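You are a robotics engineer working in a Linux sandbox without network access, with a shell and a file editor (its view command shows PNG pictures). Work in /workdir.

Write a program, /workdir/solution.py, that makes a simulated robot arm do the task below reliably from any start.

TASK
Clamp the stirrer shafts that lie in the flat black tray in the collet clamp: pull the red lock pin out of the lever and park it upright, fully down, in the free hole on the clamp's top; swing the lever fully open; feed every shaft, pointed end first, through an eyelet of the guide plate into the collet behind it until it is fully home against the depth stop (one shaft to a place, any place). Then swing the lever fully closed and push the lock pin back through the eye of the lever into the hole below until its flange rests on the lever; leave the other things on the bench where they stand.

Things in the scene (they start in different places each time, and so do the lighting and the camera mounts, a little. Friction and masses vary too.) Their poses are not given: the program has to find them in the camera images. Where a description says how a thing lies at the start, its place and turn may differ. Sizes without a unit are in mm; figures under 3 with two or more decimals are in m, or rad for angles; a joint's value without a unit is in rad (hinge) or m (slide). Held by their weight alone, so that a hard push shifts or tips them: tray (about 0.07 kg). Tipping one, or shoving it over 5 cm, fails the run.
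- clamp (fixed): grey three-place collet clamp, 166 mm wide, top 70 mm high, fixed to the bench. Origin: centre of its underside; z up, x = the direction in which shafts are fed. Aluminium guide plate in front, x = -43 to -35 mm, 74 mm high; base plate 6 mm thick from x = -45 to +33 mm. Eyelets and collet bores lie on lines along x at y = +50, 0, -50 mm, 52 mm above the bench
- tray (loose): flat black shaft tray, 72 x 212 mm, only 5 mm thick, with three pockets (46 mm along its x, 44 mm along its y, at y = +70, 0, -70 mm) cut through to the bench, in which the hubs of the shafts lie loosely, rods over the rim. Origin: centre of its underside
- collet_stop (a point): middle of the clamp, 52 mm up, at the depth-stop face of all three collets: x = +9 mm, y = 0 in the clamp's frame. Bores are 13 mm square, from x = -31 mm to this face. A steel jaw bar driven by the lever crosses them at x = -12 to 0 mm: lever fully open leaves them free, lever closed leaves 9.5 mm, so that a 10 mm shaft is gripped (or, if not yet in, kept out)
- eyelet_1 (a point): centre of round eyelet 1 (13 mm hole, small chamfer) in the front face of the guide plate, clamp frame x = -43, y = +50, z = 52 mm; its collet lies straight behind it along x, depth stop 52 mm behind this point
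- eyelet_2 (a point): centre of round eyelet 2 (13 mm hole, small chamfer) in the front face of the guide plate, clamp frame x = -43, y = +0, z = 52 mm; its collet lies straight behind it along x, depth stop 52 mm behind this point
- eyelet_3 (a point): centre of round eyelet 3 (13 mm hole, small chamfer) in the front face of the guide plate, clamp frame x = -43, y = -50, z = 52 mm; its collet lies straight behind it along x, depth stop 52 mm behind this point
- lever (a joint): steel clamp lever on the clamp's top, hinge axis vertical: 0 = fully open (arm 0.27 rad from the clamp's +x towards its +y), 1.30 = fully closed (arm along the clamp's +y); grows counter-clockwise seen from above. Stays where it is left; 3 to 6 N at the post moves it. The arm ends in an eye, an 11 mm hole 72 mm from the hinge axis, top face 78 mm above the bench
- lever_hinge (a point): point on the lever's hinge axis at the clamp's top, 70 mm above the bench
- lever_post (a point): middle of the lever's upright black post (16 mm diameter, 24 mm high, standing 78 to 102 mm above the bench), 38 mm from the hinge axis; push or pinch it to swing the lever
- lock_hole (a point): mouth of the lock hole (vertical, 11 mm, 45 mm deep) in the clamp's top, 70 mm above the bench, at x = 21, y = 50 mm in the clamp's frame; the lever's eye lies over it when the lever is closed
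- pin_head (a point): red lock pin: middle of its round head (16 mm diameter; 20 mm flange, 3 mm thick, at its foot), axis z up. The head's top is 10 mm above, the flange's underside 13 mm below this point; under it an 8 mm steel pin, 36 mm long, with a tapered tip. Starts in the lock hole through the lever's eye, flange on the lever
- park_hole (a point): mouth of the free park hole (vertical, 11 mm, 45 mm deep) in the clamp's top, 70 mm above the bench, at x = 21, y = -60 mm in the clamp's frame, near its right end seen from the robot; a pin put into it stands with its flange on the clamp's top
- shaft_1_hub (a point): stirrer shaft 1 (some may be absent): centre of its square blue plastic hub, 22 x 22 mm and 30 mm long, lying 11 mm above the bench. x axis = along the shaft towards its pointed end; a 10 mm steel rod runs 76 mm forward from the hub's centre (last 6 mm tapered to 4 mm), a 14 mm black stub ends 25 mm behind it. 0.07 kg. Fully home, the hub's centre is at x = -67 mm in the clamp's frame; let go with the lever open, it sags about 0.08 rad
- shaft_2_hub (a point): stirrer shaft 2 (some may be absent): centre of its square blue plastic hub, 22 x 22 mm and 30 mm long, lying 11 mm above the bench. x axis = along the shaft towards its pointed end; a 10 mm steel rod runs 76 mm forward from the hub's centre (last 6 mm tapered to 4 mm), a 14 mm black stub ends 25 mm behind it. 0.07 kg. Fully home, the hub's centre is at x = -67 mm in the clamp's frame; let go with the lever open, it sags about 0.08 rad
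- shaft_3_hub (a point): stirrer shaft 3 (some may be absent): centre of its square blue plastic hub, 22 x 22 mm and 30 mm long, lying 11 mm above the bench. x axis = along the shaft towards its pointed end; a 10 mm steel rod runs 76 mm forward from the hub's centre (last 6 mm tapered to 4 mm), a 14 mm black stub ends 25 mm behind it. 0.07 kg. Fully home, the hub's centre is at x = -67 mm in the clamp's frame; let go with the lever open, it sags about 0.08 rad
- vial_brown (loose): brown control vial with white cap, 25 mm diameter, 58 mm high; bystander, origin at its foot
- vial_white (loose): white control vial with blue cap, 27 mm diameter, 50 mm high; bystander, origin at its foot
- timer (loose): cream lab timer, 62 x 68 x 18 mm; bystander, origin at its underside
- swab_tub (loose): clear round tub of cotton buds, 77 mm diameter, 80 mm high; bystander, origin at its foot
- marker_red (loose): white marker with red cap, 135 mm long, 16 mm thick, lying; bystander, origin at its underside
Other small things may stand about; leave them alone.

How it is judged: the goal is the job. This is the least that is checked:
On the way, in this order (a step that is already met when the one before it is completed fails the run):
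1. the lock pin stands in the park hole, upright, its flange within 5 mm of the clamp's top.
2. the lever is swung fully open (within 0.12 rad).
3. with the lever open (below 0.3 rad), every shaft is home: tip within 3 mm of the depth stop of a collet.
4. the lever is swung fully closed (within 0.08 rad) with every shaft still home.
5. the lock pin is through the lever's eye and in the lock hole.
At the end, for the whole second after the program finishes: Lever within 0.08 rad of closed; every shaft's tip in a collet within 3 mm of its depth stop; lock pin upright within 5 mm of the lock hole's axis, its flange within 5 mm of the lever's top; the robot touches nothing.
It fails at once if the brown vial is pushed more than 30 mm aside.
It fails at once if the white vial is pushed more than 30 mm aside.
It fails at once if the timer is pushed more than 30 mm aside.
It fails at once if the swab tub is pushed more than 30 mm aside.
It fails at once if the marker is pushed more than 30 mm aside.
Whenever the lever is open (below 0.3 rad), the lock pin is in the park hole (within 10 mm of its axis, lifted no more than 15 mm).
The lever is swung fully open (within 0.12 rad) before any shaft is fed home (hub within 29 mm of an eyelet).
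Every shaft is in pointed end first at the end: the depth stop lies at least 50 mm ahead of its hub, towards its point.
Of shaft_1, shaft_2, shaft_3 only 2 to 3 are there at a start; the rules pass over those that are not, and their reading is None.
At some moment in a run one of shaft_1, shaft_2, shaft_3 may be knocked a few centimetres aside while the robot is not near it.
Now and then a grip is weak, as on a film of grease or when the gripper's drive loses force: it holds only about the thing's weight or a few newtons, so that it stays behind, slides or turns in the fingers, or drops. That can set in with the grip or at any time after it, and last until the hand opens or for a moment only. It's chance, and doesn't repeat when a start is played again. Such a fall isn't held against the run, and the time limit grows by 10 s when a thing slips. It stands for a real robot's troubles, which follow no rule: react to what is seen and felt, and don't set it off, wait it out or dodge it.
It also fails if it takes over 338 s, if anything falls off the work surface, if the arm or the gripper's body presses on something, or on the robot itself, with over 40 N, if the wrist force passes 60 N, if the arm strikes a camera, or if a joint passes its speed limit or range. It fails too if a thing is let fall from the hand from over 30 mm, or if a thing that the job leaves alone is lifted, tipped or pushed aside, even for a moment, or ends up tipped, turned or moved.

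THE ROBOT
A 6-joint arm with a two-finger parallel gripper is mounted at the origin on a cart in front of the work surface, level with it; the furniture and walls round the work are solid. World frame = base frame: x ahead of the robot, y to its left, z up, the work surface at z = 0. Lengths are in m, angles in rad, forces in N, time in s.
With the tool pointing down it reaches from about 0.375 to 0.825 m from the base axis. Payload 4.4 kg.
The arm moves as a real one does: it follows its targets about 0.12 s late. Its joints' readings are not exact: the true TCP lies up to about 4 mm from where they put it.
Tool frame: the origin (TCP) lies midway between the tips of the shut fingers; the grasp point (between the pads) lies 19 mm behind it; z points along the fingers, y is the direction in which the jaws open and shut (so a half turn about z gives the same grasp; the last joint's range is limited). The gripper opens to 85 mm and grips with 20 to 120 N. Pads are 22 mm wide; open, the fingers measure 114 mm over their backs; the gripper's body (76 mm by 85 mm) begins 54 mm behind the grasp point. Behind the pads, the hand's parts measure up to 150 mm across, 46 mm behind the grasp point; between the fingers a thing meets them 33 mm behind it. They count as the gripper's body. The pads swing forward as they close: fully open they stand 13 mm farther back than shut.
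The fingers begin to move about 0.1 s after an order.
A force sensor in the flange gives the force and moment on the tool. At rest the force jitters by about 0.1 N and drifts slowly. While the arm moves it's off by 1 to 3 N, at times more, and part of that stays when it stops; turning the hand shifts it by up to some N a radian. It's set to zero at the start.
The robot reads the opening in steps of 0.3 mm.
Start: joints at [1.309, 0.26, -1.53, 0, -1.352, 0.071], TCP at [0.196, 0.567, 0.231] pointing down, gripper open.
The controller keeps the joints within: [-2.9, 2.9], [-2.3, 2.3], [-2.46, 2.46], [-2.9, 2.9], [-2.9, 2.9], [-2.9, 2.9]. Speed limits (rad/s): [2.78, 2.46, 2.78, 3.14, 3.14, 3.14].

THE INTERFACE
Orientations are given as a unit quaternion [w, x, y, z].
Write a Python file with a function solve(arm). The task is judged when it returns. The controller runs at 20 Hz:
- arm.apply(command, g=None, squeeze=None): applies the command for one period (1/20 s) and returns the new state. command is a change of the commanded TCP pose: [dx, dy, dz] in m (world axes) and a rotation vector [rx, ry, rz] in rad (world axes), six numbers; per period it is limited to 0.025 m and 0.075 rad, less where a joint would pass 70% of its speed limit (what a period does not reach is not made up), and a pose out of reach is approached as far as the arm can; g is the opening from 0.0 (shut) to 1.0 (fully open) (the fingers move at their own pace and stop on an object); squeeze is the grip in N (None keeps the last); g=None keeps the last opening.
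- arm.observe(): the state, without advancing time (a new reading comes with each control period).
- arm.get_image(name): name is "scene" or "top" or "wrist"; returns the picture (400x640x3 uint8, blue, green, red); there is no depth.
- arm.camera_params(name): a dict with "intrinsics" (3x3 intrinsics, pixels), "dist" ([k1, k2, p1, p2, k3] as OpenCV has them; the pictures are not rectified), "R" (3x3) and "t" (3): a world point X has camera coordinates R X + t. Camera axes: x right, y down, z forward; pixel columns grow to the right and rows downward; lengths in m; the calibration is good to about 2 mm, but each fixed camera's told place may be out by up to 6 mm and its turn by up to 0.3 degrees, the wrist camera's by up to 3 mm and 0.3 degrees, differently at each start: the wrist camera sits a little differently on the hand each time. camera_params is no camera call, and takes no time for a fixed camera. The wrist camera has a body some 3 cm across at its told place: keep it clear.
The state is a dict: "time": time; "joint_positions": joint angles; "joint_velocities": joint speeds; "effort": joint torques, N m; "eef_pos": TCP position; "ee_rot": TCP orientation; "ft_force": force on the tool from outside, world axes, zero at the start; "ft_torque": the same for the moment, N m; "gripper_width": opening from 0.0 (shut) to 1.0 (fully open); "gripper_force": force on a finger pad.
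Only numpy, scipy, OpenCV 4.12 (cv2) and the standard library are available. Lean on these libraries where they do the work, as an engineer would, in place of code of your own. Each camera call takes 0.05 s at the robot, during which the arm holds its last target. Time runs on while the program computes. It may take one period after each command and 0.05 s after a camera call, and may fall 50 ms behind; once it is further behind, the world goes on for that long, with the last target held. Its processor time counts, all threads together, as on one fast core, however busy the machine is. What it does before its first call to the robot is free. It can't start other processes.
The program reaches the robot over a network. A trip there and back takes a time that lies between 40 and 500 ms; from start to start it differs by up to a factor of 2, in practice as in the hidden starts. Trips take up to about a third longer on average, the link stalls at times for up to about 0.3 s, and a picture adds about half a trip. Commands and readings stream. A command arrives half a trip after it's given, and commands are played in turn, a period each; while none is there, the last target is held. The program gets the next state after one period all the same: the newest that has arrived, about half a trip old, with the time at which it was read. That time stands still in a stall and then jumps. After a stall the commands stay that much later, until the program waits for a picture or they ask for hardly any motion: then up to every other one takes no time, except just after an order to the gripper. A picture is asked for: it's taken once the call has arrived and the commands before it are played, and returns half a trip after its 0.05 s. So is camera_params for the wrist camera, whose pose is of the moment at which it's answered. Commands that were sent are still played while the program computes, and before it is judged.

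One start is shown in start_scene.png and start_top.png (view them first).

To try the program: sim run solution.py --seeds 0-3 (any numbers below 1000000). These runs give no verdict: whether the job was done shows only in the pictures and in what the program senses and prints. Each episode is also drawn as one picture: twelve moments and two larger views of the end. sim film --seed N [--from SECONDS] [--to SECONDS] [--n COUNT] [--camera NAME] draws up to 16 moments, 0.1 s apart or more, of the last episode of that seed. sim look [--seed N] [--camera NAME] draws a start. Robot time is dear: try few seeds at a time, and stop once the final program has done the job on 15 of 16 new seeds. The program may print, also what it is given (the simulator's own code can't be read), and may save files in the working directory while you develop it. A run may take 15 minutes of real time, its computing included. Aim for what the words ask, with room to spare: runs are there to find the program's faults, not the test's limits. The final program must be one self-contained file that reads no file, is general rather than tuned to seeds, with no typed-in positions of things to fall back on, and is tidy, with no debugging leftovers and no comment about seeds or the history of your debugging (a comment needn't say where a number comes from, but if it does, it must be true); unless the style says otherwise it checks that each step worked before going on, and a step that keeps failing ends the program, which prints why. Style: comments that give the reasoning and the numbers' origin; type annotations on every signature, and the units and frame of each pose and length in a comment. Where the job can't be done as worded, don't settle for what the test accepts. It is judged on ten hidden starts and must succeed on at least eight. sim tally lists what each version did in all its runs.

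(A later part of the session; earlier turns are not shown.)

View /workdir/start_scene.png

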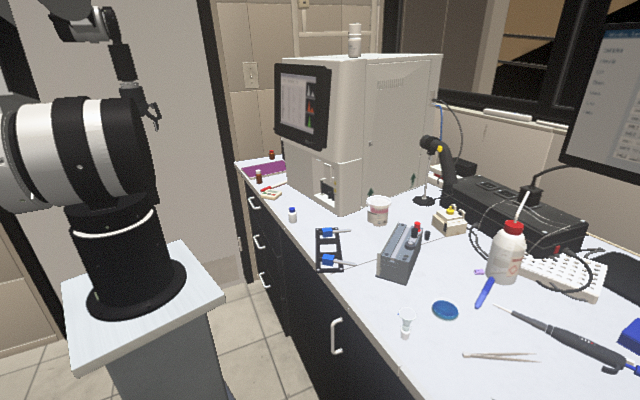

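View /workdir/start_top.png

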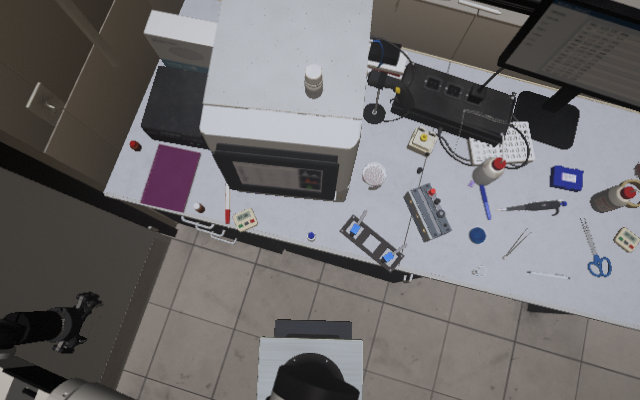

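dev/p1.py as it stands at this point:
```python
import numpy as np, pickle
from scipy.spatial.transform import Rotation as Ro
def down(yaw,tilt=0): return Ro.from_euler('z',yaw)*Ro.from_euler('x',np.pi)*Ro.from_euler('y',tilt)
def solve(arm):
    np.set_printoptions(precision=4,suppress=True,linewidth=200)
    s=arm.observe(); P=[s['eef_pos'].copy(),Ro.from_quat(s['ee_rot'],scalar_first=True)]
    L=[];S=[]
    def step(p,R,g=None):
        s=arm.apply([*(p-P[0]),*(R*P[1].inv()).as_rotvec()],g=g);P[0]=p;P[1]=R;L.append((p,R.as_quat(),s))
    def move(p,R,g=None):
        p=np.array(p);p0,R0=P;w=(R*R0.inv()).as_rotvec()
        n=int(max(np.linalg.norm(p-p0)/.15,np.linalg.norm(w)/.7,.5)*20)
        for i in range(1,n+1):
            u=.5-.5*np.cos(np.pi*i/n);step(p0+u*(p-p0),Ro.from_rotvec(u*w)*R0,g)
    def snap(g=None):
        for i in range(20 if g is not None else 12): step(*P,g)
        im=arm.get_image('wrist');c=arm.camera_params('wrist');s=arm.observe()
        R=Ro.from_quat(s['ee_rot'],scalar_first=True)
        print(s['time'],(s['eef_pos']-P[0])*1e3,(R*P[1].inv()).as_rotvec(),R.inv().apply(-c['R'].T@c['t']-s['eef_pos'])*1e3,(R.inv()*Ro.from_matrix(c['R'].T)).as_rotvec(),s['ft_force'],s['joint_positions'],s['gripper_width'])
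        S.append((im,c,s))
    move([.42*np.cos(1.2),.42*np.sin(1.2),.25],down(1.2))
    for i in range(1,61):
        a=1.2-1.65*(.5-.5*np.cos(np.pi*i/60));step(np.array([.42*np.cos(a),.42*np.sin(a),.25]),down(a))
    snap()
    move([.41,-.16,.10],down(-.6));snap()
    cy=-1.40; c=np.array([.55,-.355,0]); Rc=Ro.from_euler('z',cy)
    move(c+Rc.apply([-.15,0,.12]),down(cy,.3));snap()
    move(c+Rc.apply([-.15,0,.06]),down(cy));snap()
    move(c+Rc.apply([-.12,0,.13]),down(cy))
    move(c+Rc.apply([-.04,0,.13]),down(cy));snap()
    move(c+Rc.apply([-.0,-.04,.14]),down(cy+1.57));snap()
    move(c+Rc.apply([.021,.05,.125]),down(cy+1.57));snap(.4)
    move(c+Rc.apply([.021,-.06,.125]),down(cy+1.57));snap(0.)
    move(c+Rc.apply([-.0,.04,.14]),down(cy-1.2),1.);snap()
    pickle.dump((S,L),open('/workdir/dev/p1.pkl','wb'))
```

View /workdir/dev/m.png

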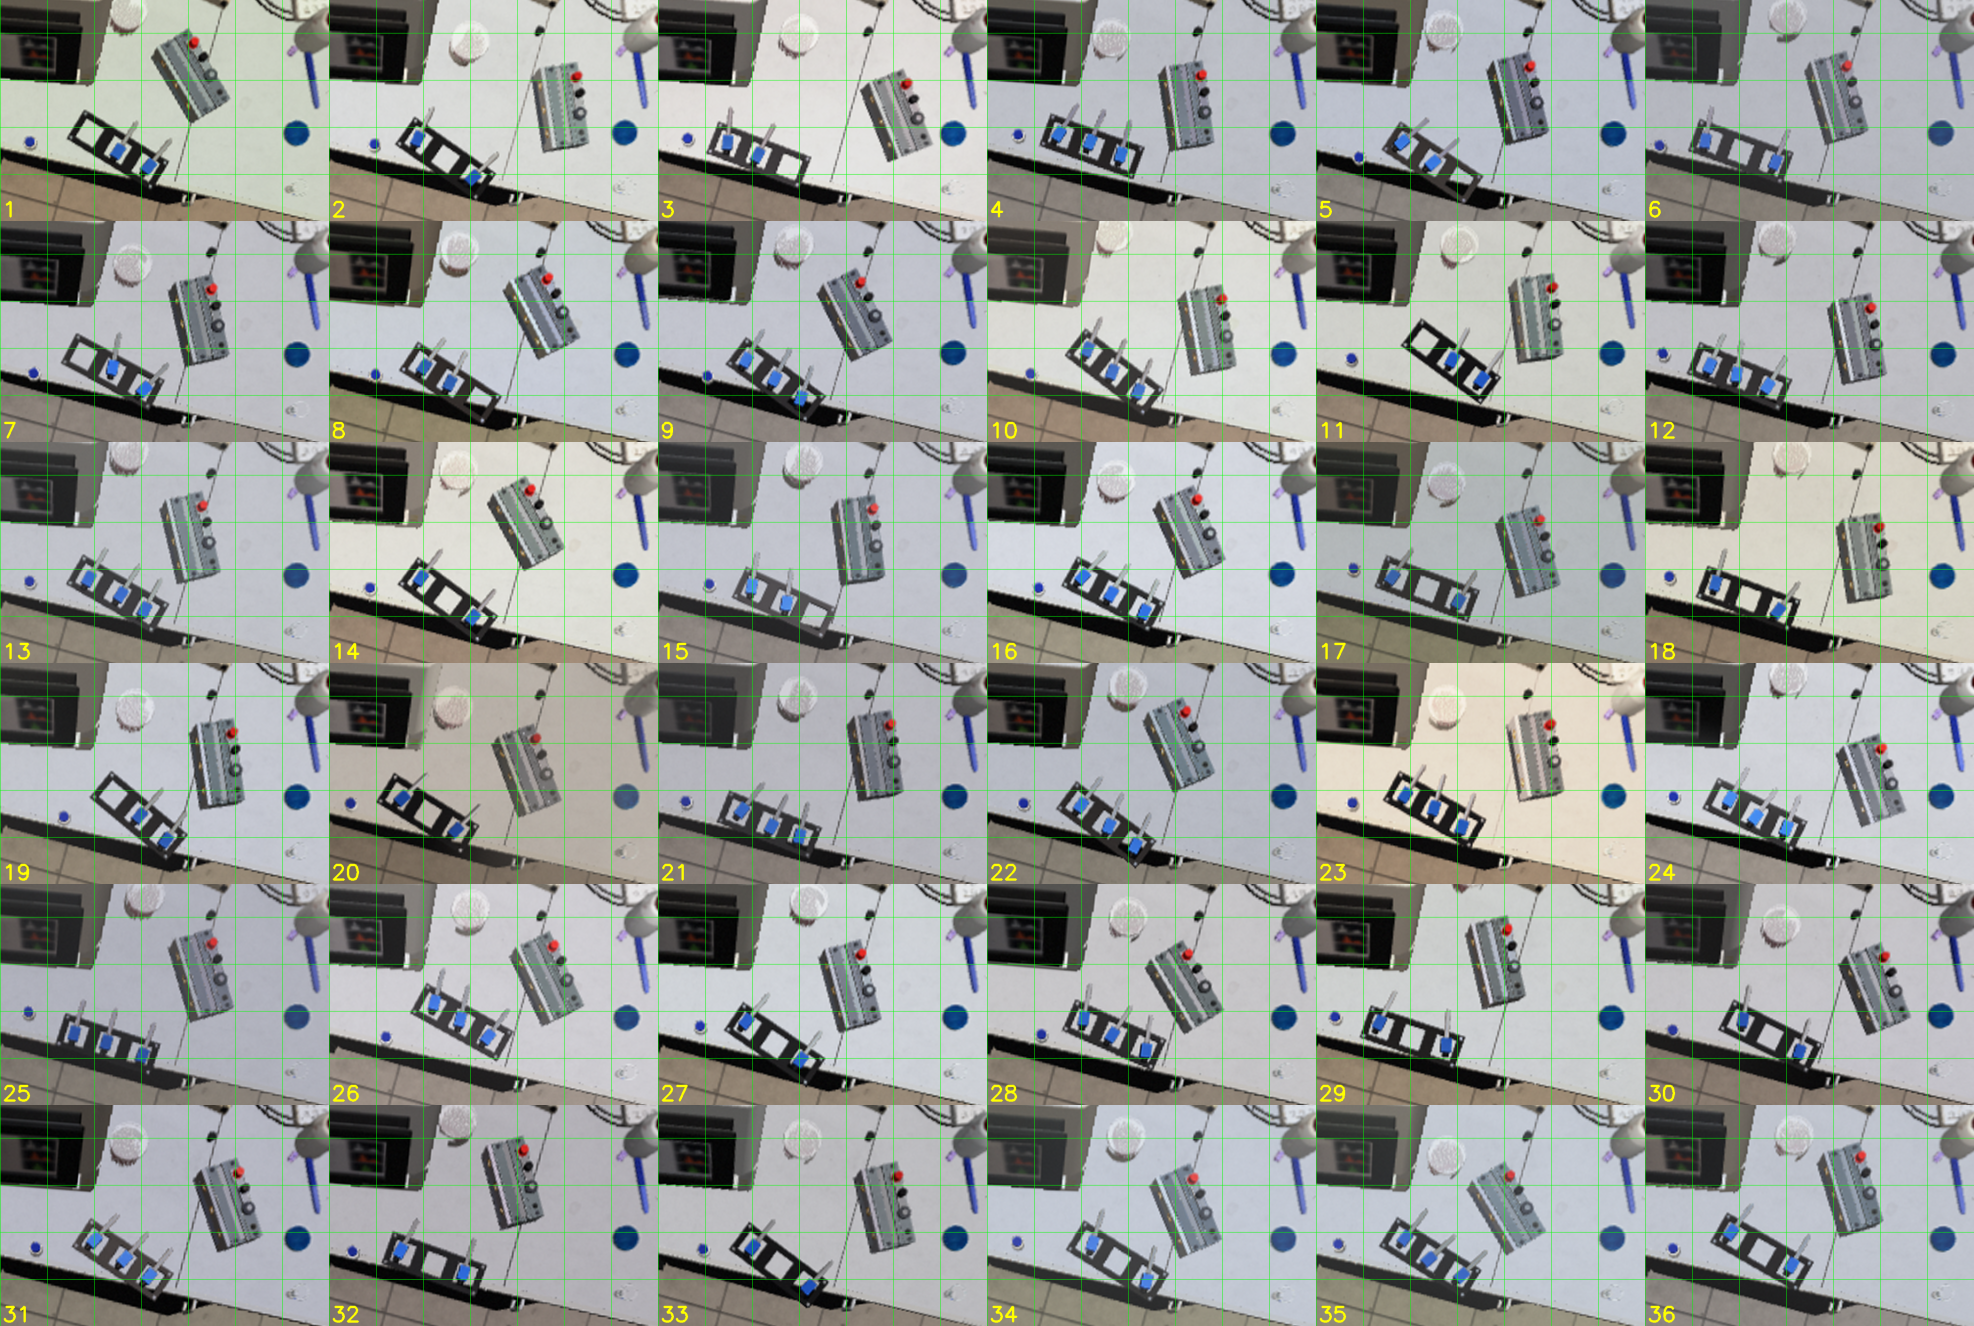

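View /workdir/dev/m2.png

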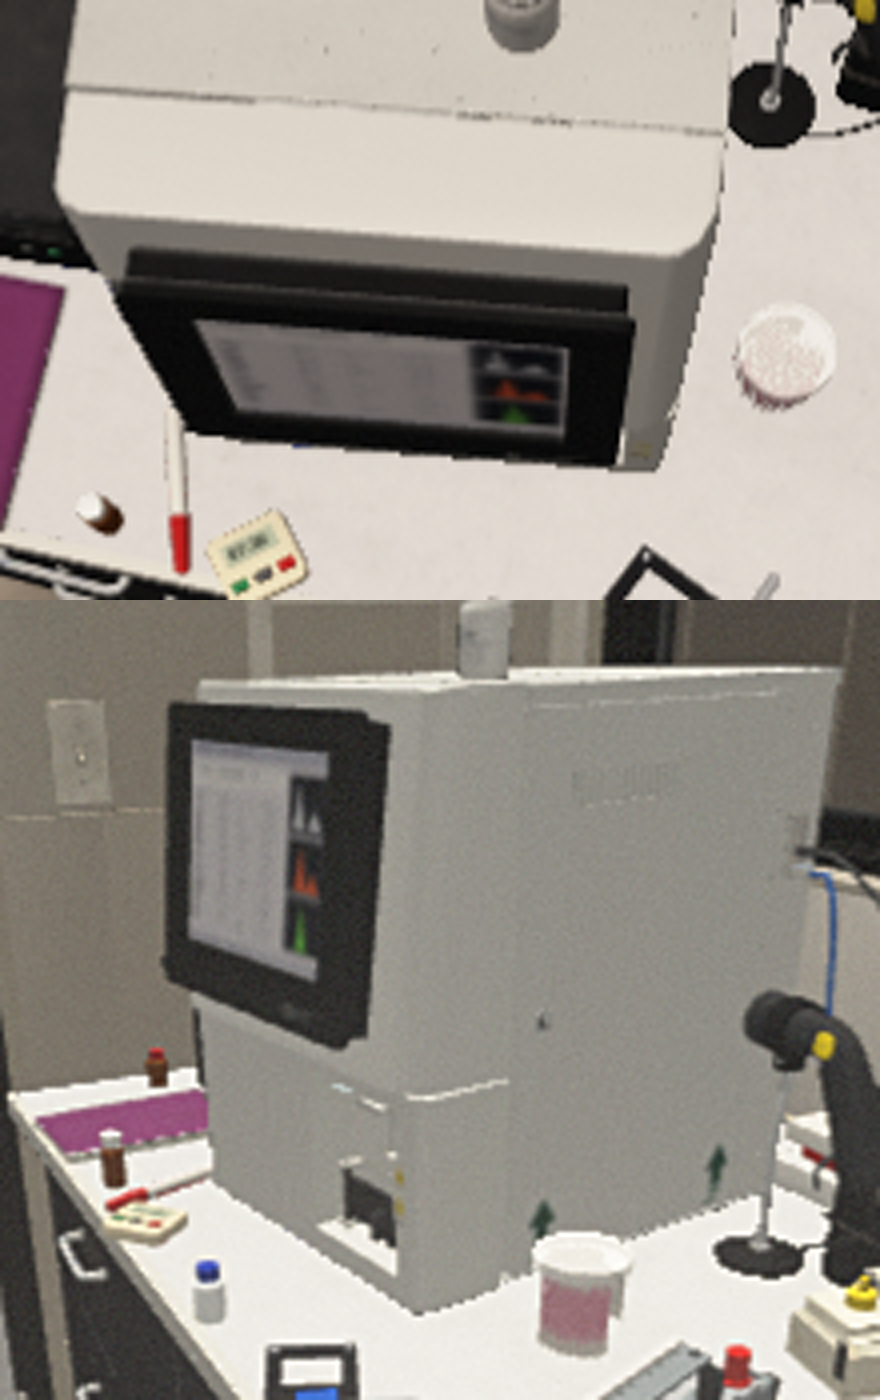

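```bash
cd /workdir; cat > dev/o3.py <<'E'
exec(open('dev/o.py').read())
t=lambda a,b:print(tri((180+a[0]/4-.4,80+a[1]/4-.4),(240+b[0]/4-.4,40+(b[1]-600)/4-.4)))
t((634,322),(362,712));t((612,466),(343,1050));t((118,285),(170,704));t((188,430),(165,975));t((658,470),(420,1312));t((722,132),(528,684))
def z0(n,p,z=0):
    o,d=ray(n,p);return o+d*(z-o[2])/d[2]
print(z0('scene',(240+760/4,40+595/4)))
from scipy.spatial.transform import Rotation as Ro
poly=np.float32([(.57,.23),(.555,-.058),(.59,-.06),(.59,-.098),(.95,-.125),(.95,.25)])*1000
def clear(p,yaw,tilt,roll):
    up=(Ro.from_euler('z',yaw)*Ro.from_euler('x',roll)*Ro.from_euler('y',-tilt)).apply([0,0,1])
    w=np.array(p)+.39*up[:2];q=np.arctan2(w[1],w[0])+np.arcsin(.043/np.hypot(*w))
    r=np.array([np.cos(q),np.sin(q)]);l=np.array([-r[1],r[0]])
    return round(min(-cv2.pointPolygonTest(poly,tuple(1000*(w+a*l+b*r)),True) for a in np.linspace(-.03,.135,12) for b in np.linspace(-.05,.05,7)))
print('crash',[clear((.5245,-.207),-1.4,t,0) for t in (.3,.25,.2,.1,0)])
for c in [(.59,-.29,-1.0),(.59,-.29,-1.35),(.55,-.29,-1.35),(.55,-.355,-1.4)]:
    for y in (.05,0,-.05):
        p=np.array(c[:2])+Ro.from_euler('z',c[2]).apply([-.135,y,0])[:2]
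        print(c,y,[clear(p,c[2],0,r) for r in (0,.15,.25,.35,.45)])
for p in [(.49,-.05),(.515,-.12)]: print(p,[clear(p,-.4,t,0) for t in (0,.1)])
E
python3 dev/o3.py
```

```text
bottle cap [ 0.6576938  -0.55146434  0.15600324] an corner [ 0.62729345 -0.09112509  0.49685666] vialtop [ 0.71063789 -0.00237502  0.58552885]
[ 0.56706049 -0.05476526  0.47419149]
[ 0.54140633 -0.05191086  0.24024179]
[0.5877878  0.2257171  0.47488304]
[0.56336796 0.23363606 0.24574125]
[ 0.58414638 -0.09486523  0.01955187]
[ 0.67276802 -0.10506875  0.48687273]
[ 1.02791104 -0.1125627   0.        ]
crash [-8, -17, -26, -14, -7]
(0.59, -0.29, -1.0) 0.05 [-55, -4, 23, 50, 83]
(0.59, -0.29, -1.0) 0 [-9, 30, 61, 96, 131]
(0.59, -0.29, -1.0) -0.05 [25, 72, 108, 145, 181]
(0.59, -0.29, -1.35) 0.05 [-84, -45, -14, 1, 26]
(0.59, -0.29, -1.35) 0 [-52, -11, 6, 39, 72]
(0.59, -0.29, -1.35) -0.05 [-13, 16, 51, 84, 117]
(0.55, -0.29, -1.35) 0.05 [-64, -21, -2, 30, 62]
(0.55, -0.29, -1.35) 0 [-26, 8, 41, 75, 107]
(0.55, -0.29, -1.35) -0.05 [1, 52, 86, 119, 151]
(0.55, -0.355, -1.4) 0.05 [-16, 8, 27, 57, 89]
(0.55, -0.355, -1.4) 0 [4, 36, 69, 102, 131]
(0.55, -0.355, -1.4) -0.05 [30, 79, 113, 143, 173]
(0.49, -0.05) [15, 51]
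(0.515, -0.12) [-26, 13]
```

```bash
cd /workdir; python3 - <<'E'
s=open('dev/p1.py').read()
s=s.replace("def down(yaw,tilt=0): return Ro.from_euler('z',yaw)*Ro.from_euler('x',np.pi)*Ro.from_euler('y',tilt)","def down(yaw,roll=0): return Ro.from_euler('z',yaw)*Ro.from_euler('x',np.pi+roll)")
s=s.replace("S.append((im,c,s))","S.append((im,c,s,arm.get_image('top'),arm.get_image('scene')));pickle.dump((S,L),open('/workdir/dev/p1.pkl','wb'))")
s=s.replace("[-.15,0,.12]),down(cy,.3)","[-.135,0,.06]),down(cy,.35)").replace("[-.15,0,.06]),down(cy)","[-.09,-.03,.125]),down(cy)").replace("    move(c+Rc.apply([-.12,0,.13]),down(cy))\n","").replace("down(cy-1.2),1.","down(cy+.7),1.")
open('dev/p1.py','w').write(s)
E
sim run dev/p1.py --seeds 0; python3 -c "
import pickle,cv2,numpy as np
S,L=pickle.load(open('dev/p1.pkl','rb'));I=[s[0] for s in S]
cv2.imwrite('dev/m.png',np.vstack([np.hstack(I[i:i+3]) for i in (0,3,6)]))"
```

View /workdir/dev/m.png

```text
seed 0: ran (31.24 s)
  peaks (forces smoothed over 0.04 s; joint_speed as a share of its limit): {'wrist_N': 1.92, 'joint_speed': 0.4}
  printed:
    5.225 [-0.3227  0.5577  0.4689] [ 0.     -0.0002  0.    ] [  69.9565    3.9254 -142.4344] [-0.2202 -0.22    1.56  ] [  8.197  -13.6752  -0.3772] [-0.3472 -0.2367 -1.9928  0.0001 -1.3853  0.1028] 1.0000936768149882
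    8.1 [-0.2798  0.5561  0.4753] [-0.0002 -0.0008 -0.0003] [  69.9565    3.9259 -142.4347] [-0.2202 -0.22    1.56  ] [  8.2112 -14.8296  -0.1078] [-0.2739 -0.0243 -2.1143  0.0001 -1.0508  0.3264] 1.0000936768149882
    11.1083 [ 0.4624 -0.0887  1.0913] [-0.0014 -0.001  -0.0007] [  69.9565    3.9235 -142.4355] [-0.2202 -0.22    1.56  ] [  1.2305 -20.6885   0.3502] [-0.4574  0.1611 -2.0223  0.3187 -0.6947  0.7243] 1.0000936768149882
    13.575 [0.708  0.0726 2.0551] [-0.002  -0.0028 -0.0001] [  69.9561    3.9224 -142.4351] [-0.2202 -0.22    1.56  ] [  1.4184 -21.2281  -0.1369] [-0.4174  0.2796 -1.7207 -0.0008 -1.138   0.9831] 1.0000936768149882
    15.9 [-0.1219  0.4137  2.2607] [-0.002  -0.0021 -0.    ] [  69.9541    3.9226 -142.4338] [-0.2202 -0.22    1.56  ] [  1.4468 -20.9517  -0.4306] [-0.4573  0.407  -1.5482 -0.0009 -1.1837  0.9432] 1.0000936768149882
    19.925 [-0.1211 -0.3997  0.8446] [-0.0013 -0.0005  0.0004] [  69.956     3.9234 -142.4327] [-0.2202 -0.22    1.56  ] [ 8.3553 -6.973  -0.3056] [-0.5483  0.3951 -1.5458 -0.0009 -1.1996 -0.7183] 1.0000936768149882
    22.8667 [0.0311 0.313  0.314 ] [ 0.0003 -0.0007  0.    ] [  69.9572    3.9253 -142.4355] [-0.2202 -0.22    1.56  ] [ 8.8041 -6.472  -0.0296] [-0.4864  0.6133 -1.2778  0.0006 -1.2501 -0.6566] 0.401311475409836
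    25.7833 [0.5521 0.825  0.3561] [ 0.0011 -0.0014  0.0001] [  69.9646    3.933  -142.4463] [-0.2202 -0.22    1.56  ] [ 8.3433 -6.8371  0.4076] [-0.594   0.4142 -1.5528  0.0018 -1.174  -0.7647] 0.0
    29.1667 [ 0.0676  0.0508 -0.0113] [-0.0009  0.0001  0.0002] [  69.9571    3.9267 -142.4336] [-0.2202 -0.22    1.56  ] [  7.4655 -16.7327  -0.1112] [-0.4706  0.5452 -1.3446 -0.0009 -1.2514  0.2296] 1.0000936768149882
seed 0 drawn, picture: /workdir/pics/film_3_0.png
1 run
```

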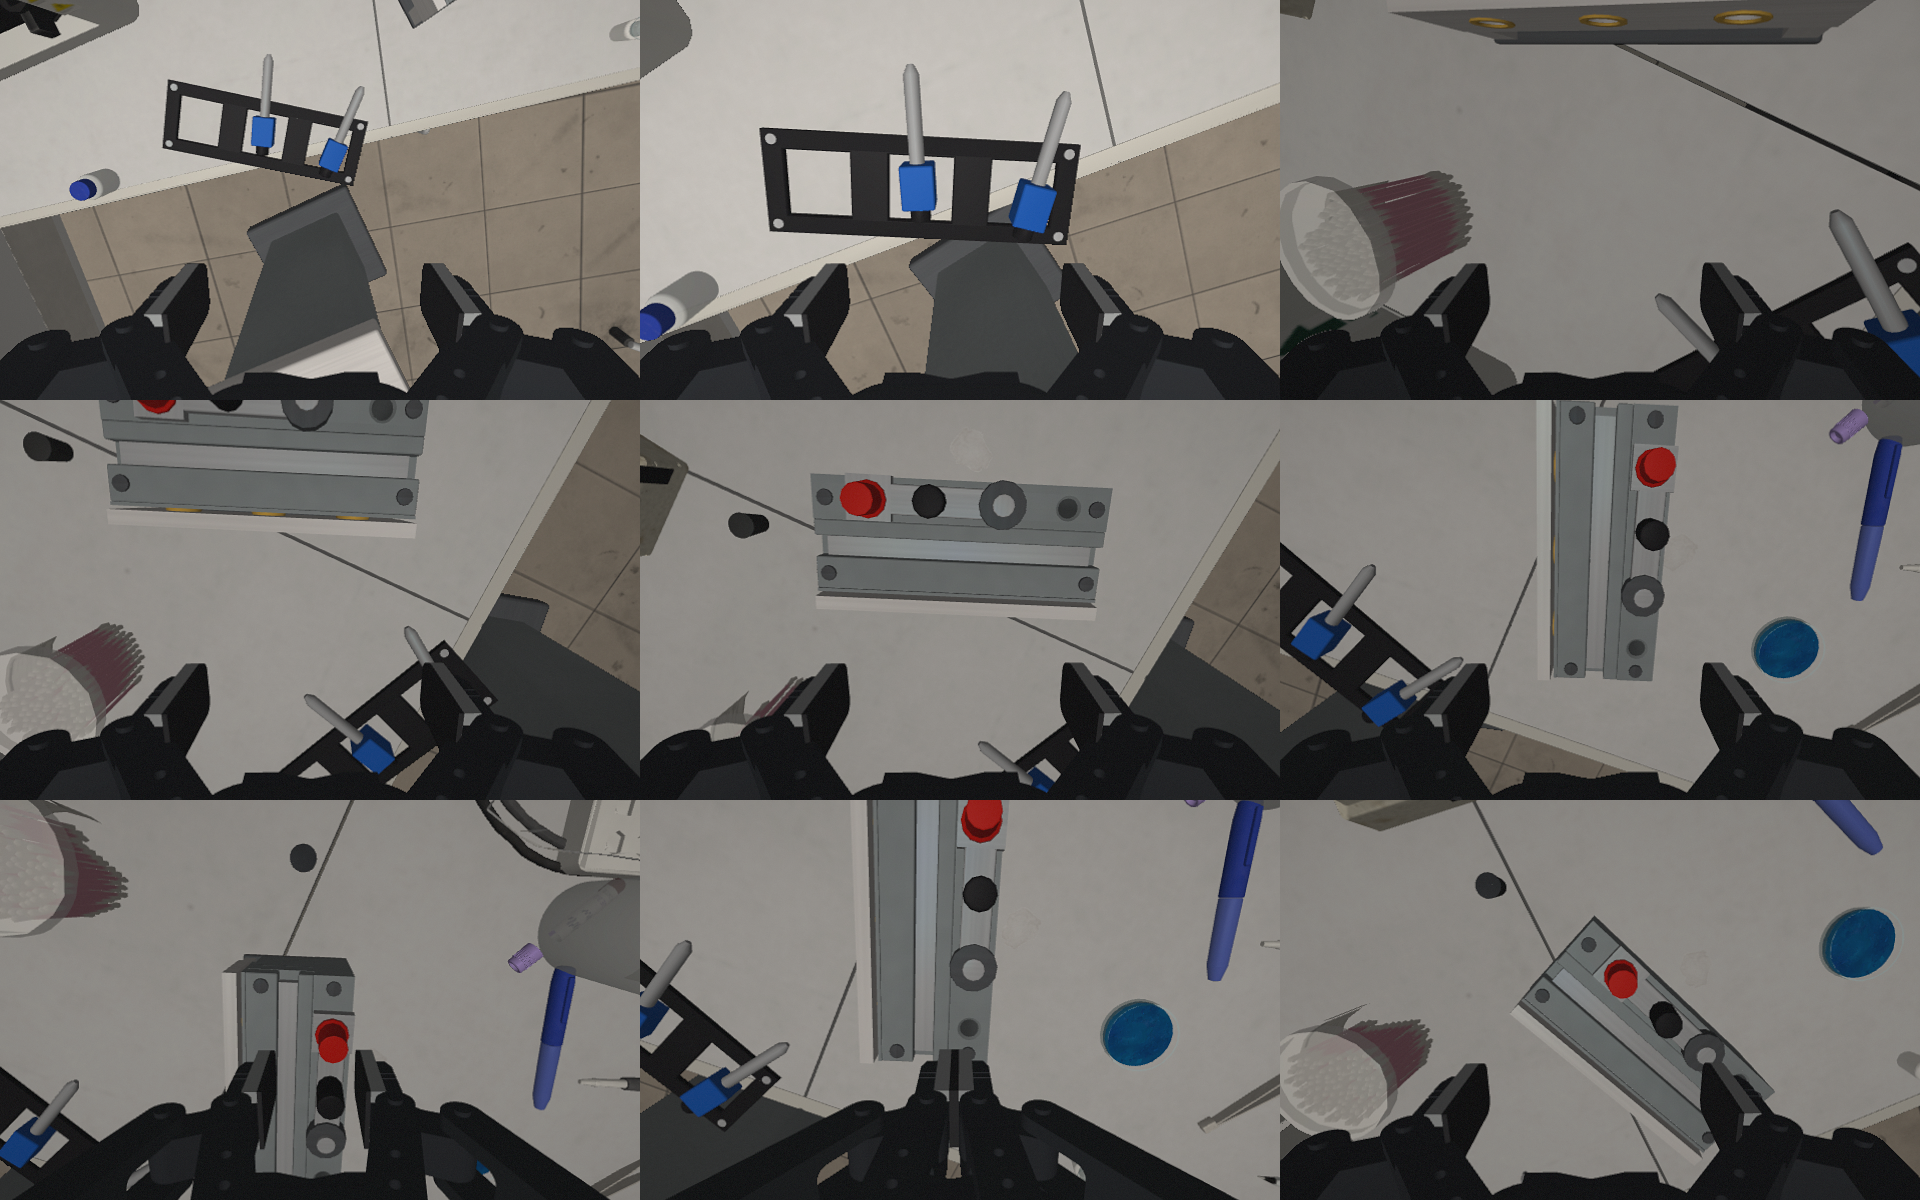

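```bash
cd /workdir; cat > dev/o4.py <<'E'
import pickle,cv2,numpy as np
from scipy.spatial.transform import Rotation as Ro
from scipy.optimize import least_squares
np.set_printoptions(precision=4,suppress=True,linewidth=200)
S,L=pickle.load(open('dev/p1.pkl','rb'));D=pickle.load(open('dev/p0.pkl','rb'))
z=lambda a,f:cv2.resize(a,None,fx=f,fy=f,interpolation=cv2.INTER_CUBIC)
g=lambda a:np.clip(a*1.6,0,255).astype('u1')
cv2.imwrite('dev/m.png',np.vstack([z(g(S[4][0][60:230,150:490]),5),z(g(S[6][0][200:370,150:490]),5)]))
def fk(q,p,sg):
    R=Ro.from_euler('z',q[0]);o=np.array([0,0,p[0]])+R.apply([p[1],0,0])
    R=R*Ro.from_euler('y',q[1]);o=o+R.apply([0,p[2],p[3]])
    R=R*Ro.from_euler('y',-q[2]);o=o+R.apply([p[4],0,p[5]])
    R=R*Ro.from_euler('z',sg*q[3])*Ro.from_euler('y',-q[4]);w=o+R.apply([0,p[6],0])
    return w+R.apply([0,0,p[7]]),R,w
Q=[l[2] for l in L[::8]]
for sg in (-1,1):
    r=least_squares(lambda p:np.concatenate([fk(s['joint_positions'],p,sg)[0]-s['eef_pos'] for s in Q]),[.3,0,0,.4,0,.4,0,.4])
    print(sg,r.x,np.abs(r.fun).max(),max(np.abs(fk(s['joint_positions'],r.x,sg)[1].apply([0,0,1])-Ro.from_quat(s['ee_rot'],scalar_first=True).apply([0,0,1])).max() for s in Q))
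T=[]
for k in (1,2):
    s=S[k][2];_,R,w=fk(s['joint_positions'],r.x,1);print(w,R.apply([0,1,0]));c=D['top'][1]
    xs=np.arange(.75,0.25,-0.0005); ys=np.arange(0.1,-0.4,-0.0005);X,Y=np.meshgrid(xs,ys,indexing='ij')
    P=np.stack([X,Y,0*X+w[2]],-1).reshape(-1,3)
    uv=cv2.projectPoints(P,cv2.Rodrigues(c['R'])[0],c['t'],c['intrinsics'],c['dist'])[0].reshape(*X.shape,2).astype('f4')
    o=cv2.remap((255*(S[k][3]/255)**.6).astype('u1'),uv[...,0],uv[...,1],cv2.INTER_CUBIC)
    for i in range(0,1000,100): cv2.line(o,(0,i),(1000,i),(0,255,0));cv2.line(o,(i,0),(i,1000),(0,255,0))
    cv2.circle(o,(int((.1-w[1])*2000),int((.75-w[0])*2000)),5,(0,0,255),-1);T.append(o)
cv2.imwrite('dev/m2.png',np.hstack(T))
for l in L[150:260:3]: print(l[2]['time'],l[0],l[2]['eef_pos'],l[2]['ft_force'])
E
python3 dev/o4.py
```

View /workdir/dev/m.png

View /workdir/dev/m2.png

```text
-1 [-0.2374 -0.0536  0.2298  0.3485 -0.1363  0.5345 -0.269  -0.1181] 0.04976409714625257 0.3599158690451093
1 [ 0.3451 -0.      0.0211  0.3758  0.      0.5142 -0.0638  0.3652] 2.8874404256473696e-10 5.551115123125783e-16
[ 0.4094 -0.1594  0.4657] [0.2705 0.9627 0.0001]
[ 0.4037 -0.2428  0.404 ] [0.581  0.7725 0.2563]
9.9167 [ 0.5266 -0.2217  0.0602] [ 0.4994 -0.2083  0.0694] [  3.1149 -19.3437  -0.2196]
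10.0583 [ 0.5271 -0.222   0.06  ] [ 0.5145 -0.2166  0.0633] [  2.8885 -19.2613   0.6923]
10.2083 [ 0.5271 -0.222   0.06  ] [ 0.5237 -0.2211  0.0593] [  0.9989 -20.6023   0.0422]
10.3583 [ 0.5271 -0.222   0.06  ] [ 0.5263 -0.2217  0.059 ] [  1.5055 -21.3333   0.8818]
10.5167 [ 0.5271 -0.222   0.06  ] [ 0.5266 -0.2217  0.0591] [  1.3484 -20.6639   0.6007]
11.9083 [ 0.5253 -0.2259  0.0652] [ 0.5275 -0.222   0.0611] [  1.2776 -20.8492   0.551 ]
12.0917 [ 0.5177 -0.2432  0.0879] [ 0.5275 -0.222   0.0611] [  1.6692 -20.6636   0.5019]
12.2167 [ 0.5089 -0.2629  0.1138] [ 0.5239 -0.2238  0.0624] [  1.1726 -20.8977  -0.3448]
12.3917 [ 0.5051 -0.2714  0.125 ] [ 0.5147 -0.2402  0.0885] [ -0.2352 -19.4352  -1.4311]
12.5333 [ 0.5051 -0.2714  0.125 ] [ 0.514  -0.2604  0.1175] [  1.262  -18.6869   2.0317]
12.6833 [ 0.5051 -0.2714  0.125 ] [ 0.5139 -0.2723  0.1276] [  1.9681 -21.8302   0.5521]
12.8417 [ 0.5051 -0.2714  0.125 ] [ 0.5083 -0.2726  0.1258] [  1.4    -20.997    0.3896]
12.9833 [ 0.5051 -0.2714  0.125 ] [ 0.5068 -0.2719  0.1268] [  1.4847 -21.336    0.3393]
14.4083 [ 0.513  -0.2805  0.126 ] [ 0.5052 -0.2711  0.1254] [  1.0795 -20.804    0.2012]
14.525 [ 0.5301 -0.3003  0.1283] [ 0.5052 -0.2711  0.1253] [  1.153  -20.9421   0.4769]
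14.7 [ 0.5423 -0.3145  0.1299] [ 0.5074 -0.2735  0.124 ] [  0.418  -19.8191  -0.9969]
14.85 [ 0.5432 -0.3156  0.13  ] [ 0.5259 -0.2924  0.1274] [  0.6791 -20.8248  -0.5097]
14.9917 [ 0.5432 -0.3156  0.13  ] [ 0.5396 -0.3081  0.1248] [  1.3692 -21.5451   0.0346]
15.1583 [ 0.5432 -0.3156  0.13  ] [ 0.5411 -0.3121  0.1229] [  0.4695 -20.6639  -0.7661]
15.2833 [ 0.5432 -0.3156  0.13  ] [ 0.5424 -0.3134  0.128 ] [  1.4906 -20.6993  -0.2657]
16.6667 [ 0.543  -0.3158  0.1301] [ 0.5443 -0.3158  0.1334] [  1.2174 -20.8208  -0.2076]
16.8167 [ 0.5422 -0.317   0.1303] [ 0.5443 -0.3158  0.1334] [  1.3244 -20.7524  -0.272 ]
16.9667 [ 0.5406 -0.3193  0.1308] [ 0.5442 -0.3158  0.1334] [  1.075  -21.2787  -0.2891]
17.1 [ 0.5384 -0.3224  0.1315] [ 0.5436 -0.3169  0.1334] [  2.247  -20.399    0.4701]
17.275 [ 0.5357 -0.3262  0.1323] [ 0.5422 -0.3194  0.1334] [  3.0342 -20.5516   0.0338]
17.3833 [ 0.5326 -0.3306  0.1333] [ 0.5408 -0.3213  0.1334] [  3.392  -20.5514  -0.6894]
17.55 [ 0.5292 -0.3354  0.1343] [ 0.5377 -0.3252  0.1334] [  4.5555 -18.2399  -1.2613]
17.7083 [ 0.5257 -0.3403  0.1354] [ 0.5344 -0.3296  0.1334] [  4.4031 -17.9927  -0.1482]
17.85 [ 0.5223 -0.3452  0.1364] [ 0.5312 -0.3341  0.134 ] [  7.3696 -16.0483  -0.7509]
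18.0 [ 0.5191 -0.3498  0.1374] [ 0.5279 -0.3392  0.1355] [  6.8813 -14.3888  -0.5269]
18.1583 [ 0.5162 -0.3538  0.1383] [ 0.5242 -0.3445  0.1367] [  7.909  -13.9074  -0.9879]
18.2917 [ 0.5138 -0.3572  0.139 ] [ 0.521  -0.3486  0.1374] [  9.5836 -12.435    0.2976]
18.375 [ 0.5121 -0.3597  0.1395] [ 0.5191 -0.351   0.1378] [  9.47   -10.5357   1.2375]
18.6 [ 0.511  -0.3613  0.1399] [ 0.5147 -0.3566  0.1387] [ 7.7347 -8.6016 -0.2222]
18.7417 [ 0.5106 -0.3618  0.14  ] [ 0.513  -0.3586  0.139 ] [ 8.4864 -8.5541  0.5891]
18.9167 [ 0.5106 -0.3618  0.14  ] [ 0.5111 -0.3609  0.1392] [ 9.0534 -7.4112 -0.0538]
19.0667 [ 0.5106 -0.3618  0.14  ] [ 0.5102 -0.3619  0.1395] [ 8.0906 -7.4182 -0.2925]
```

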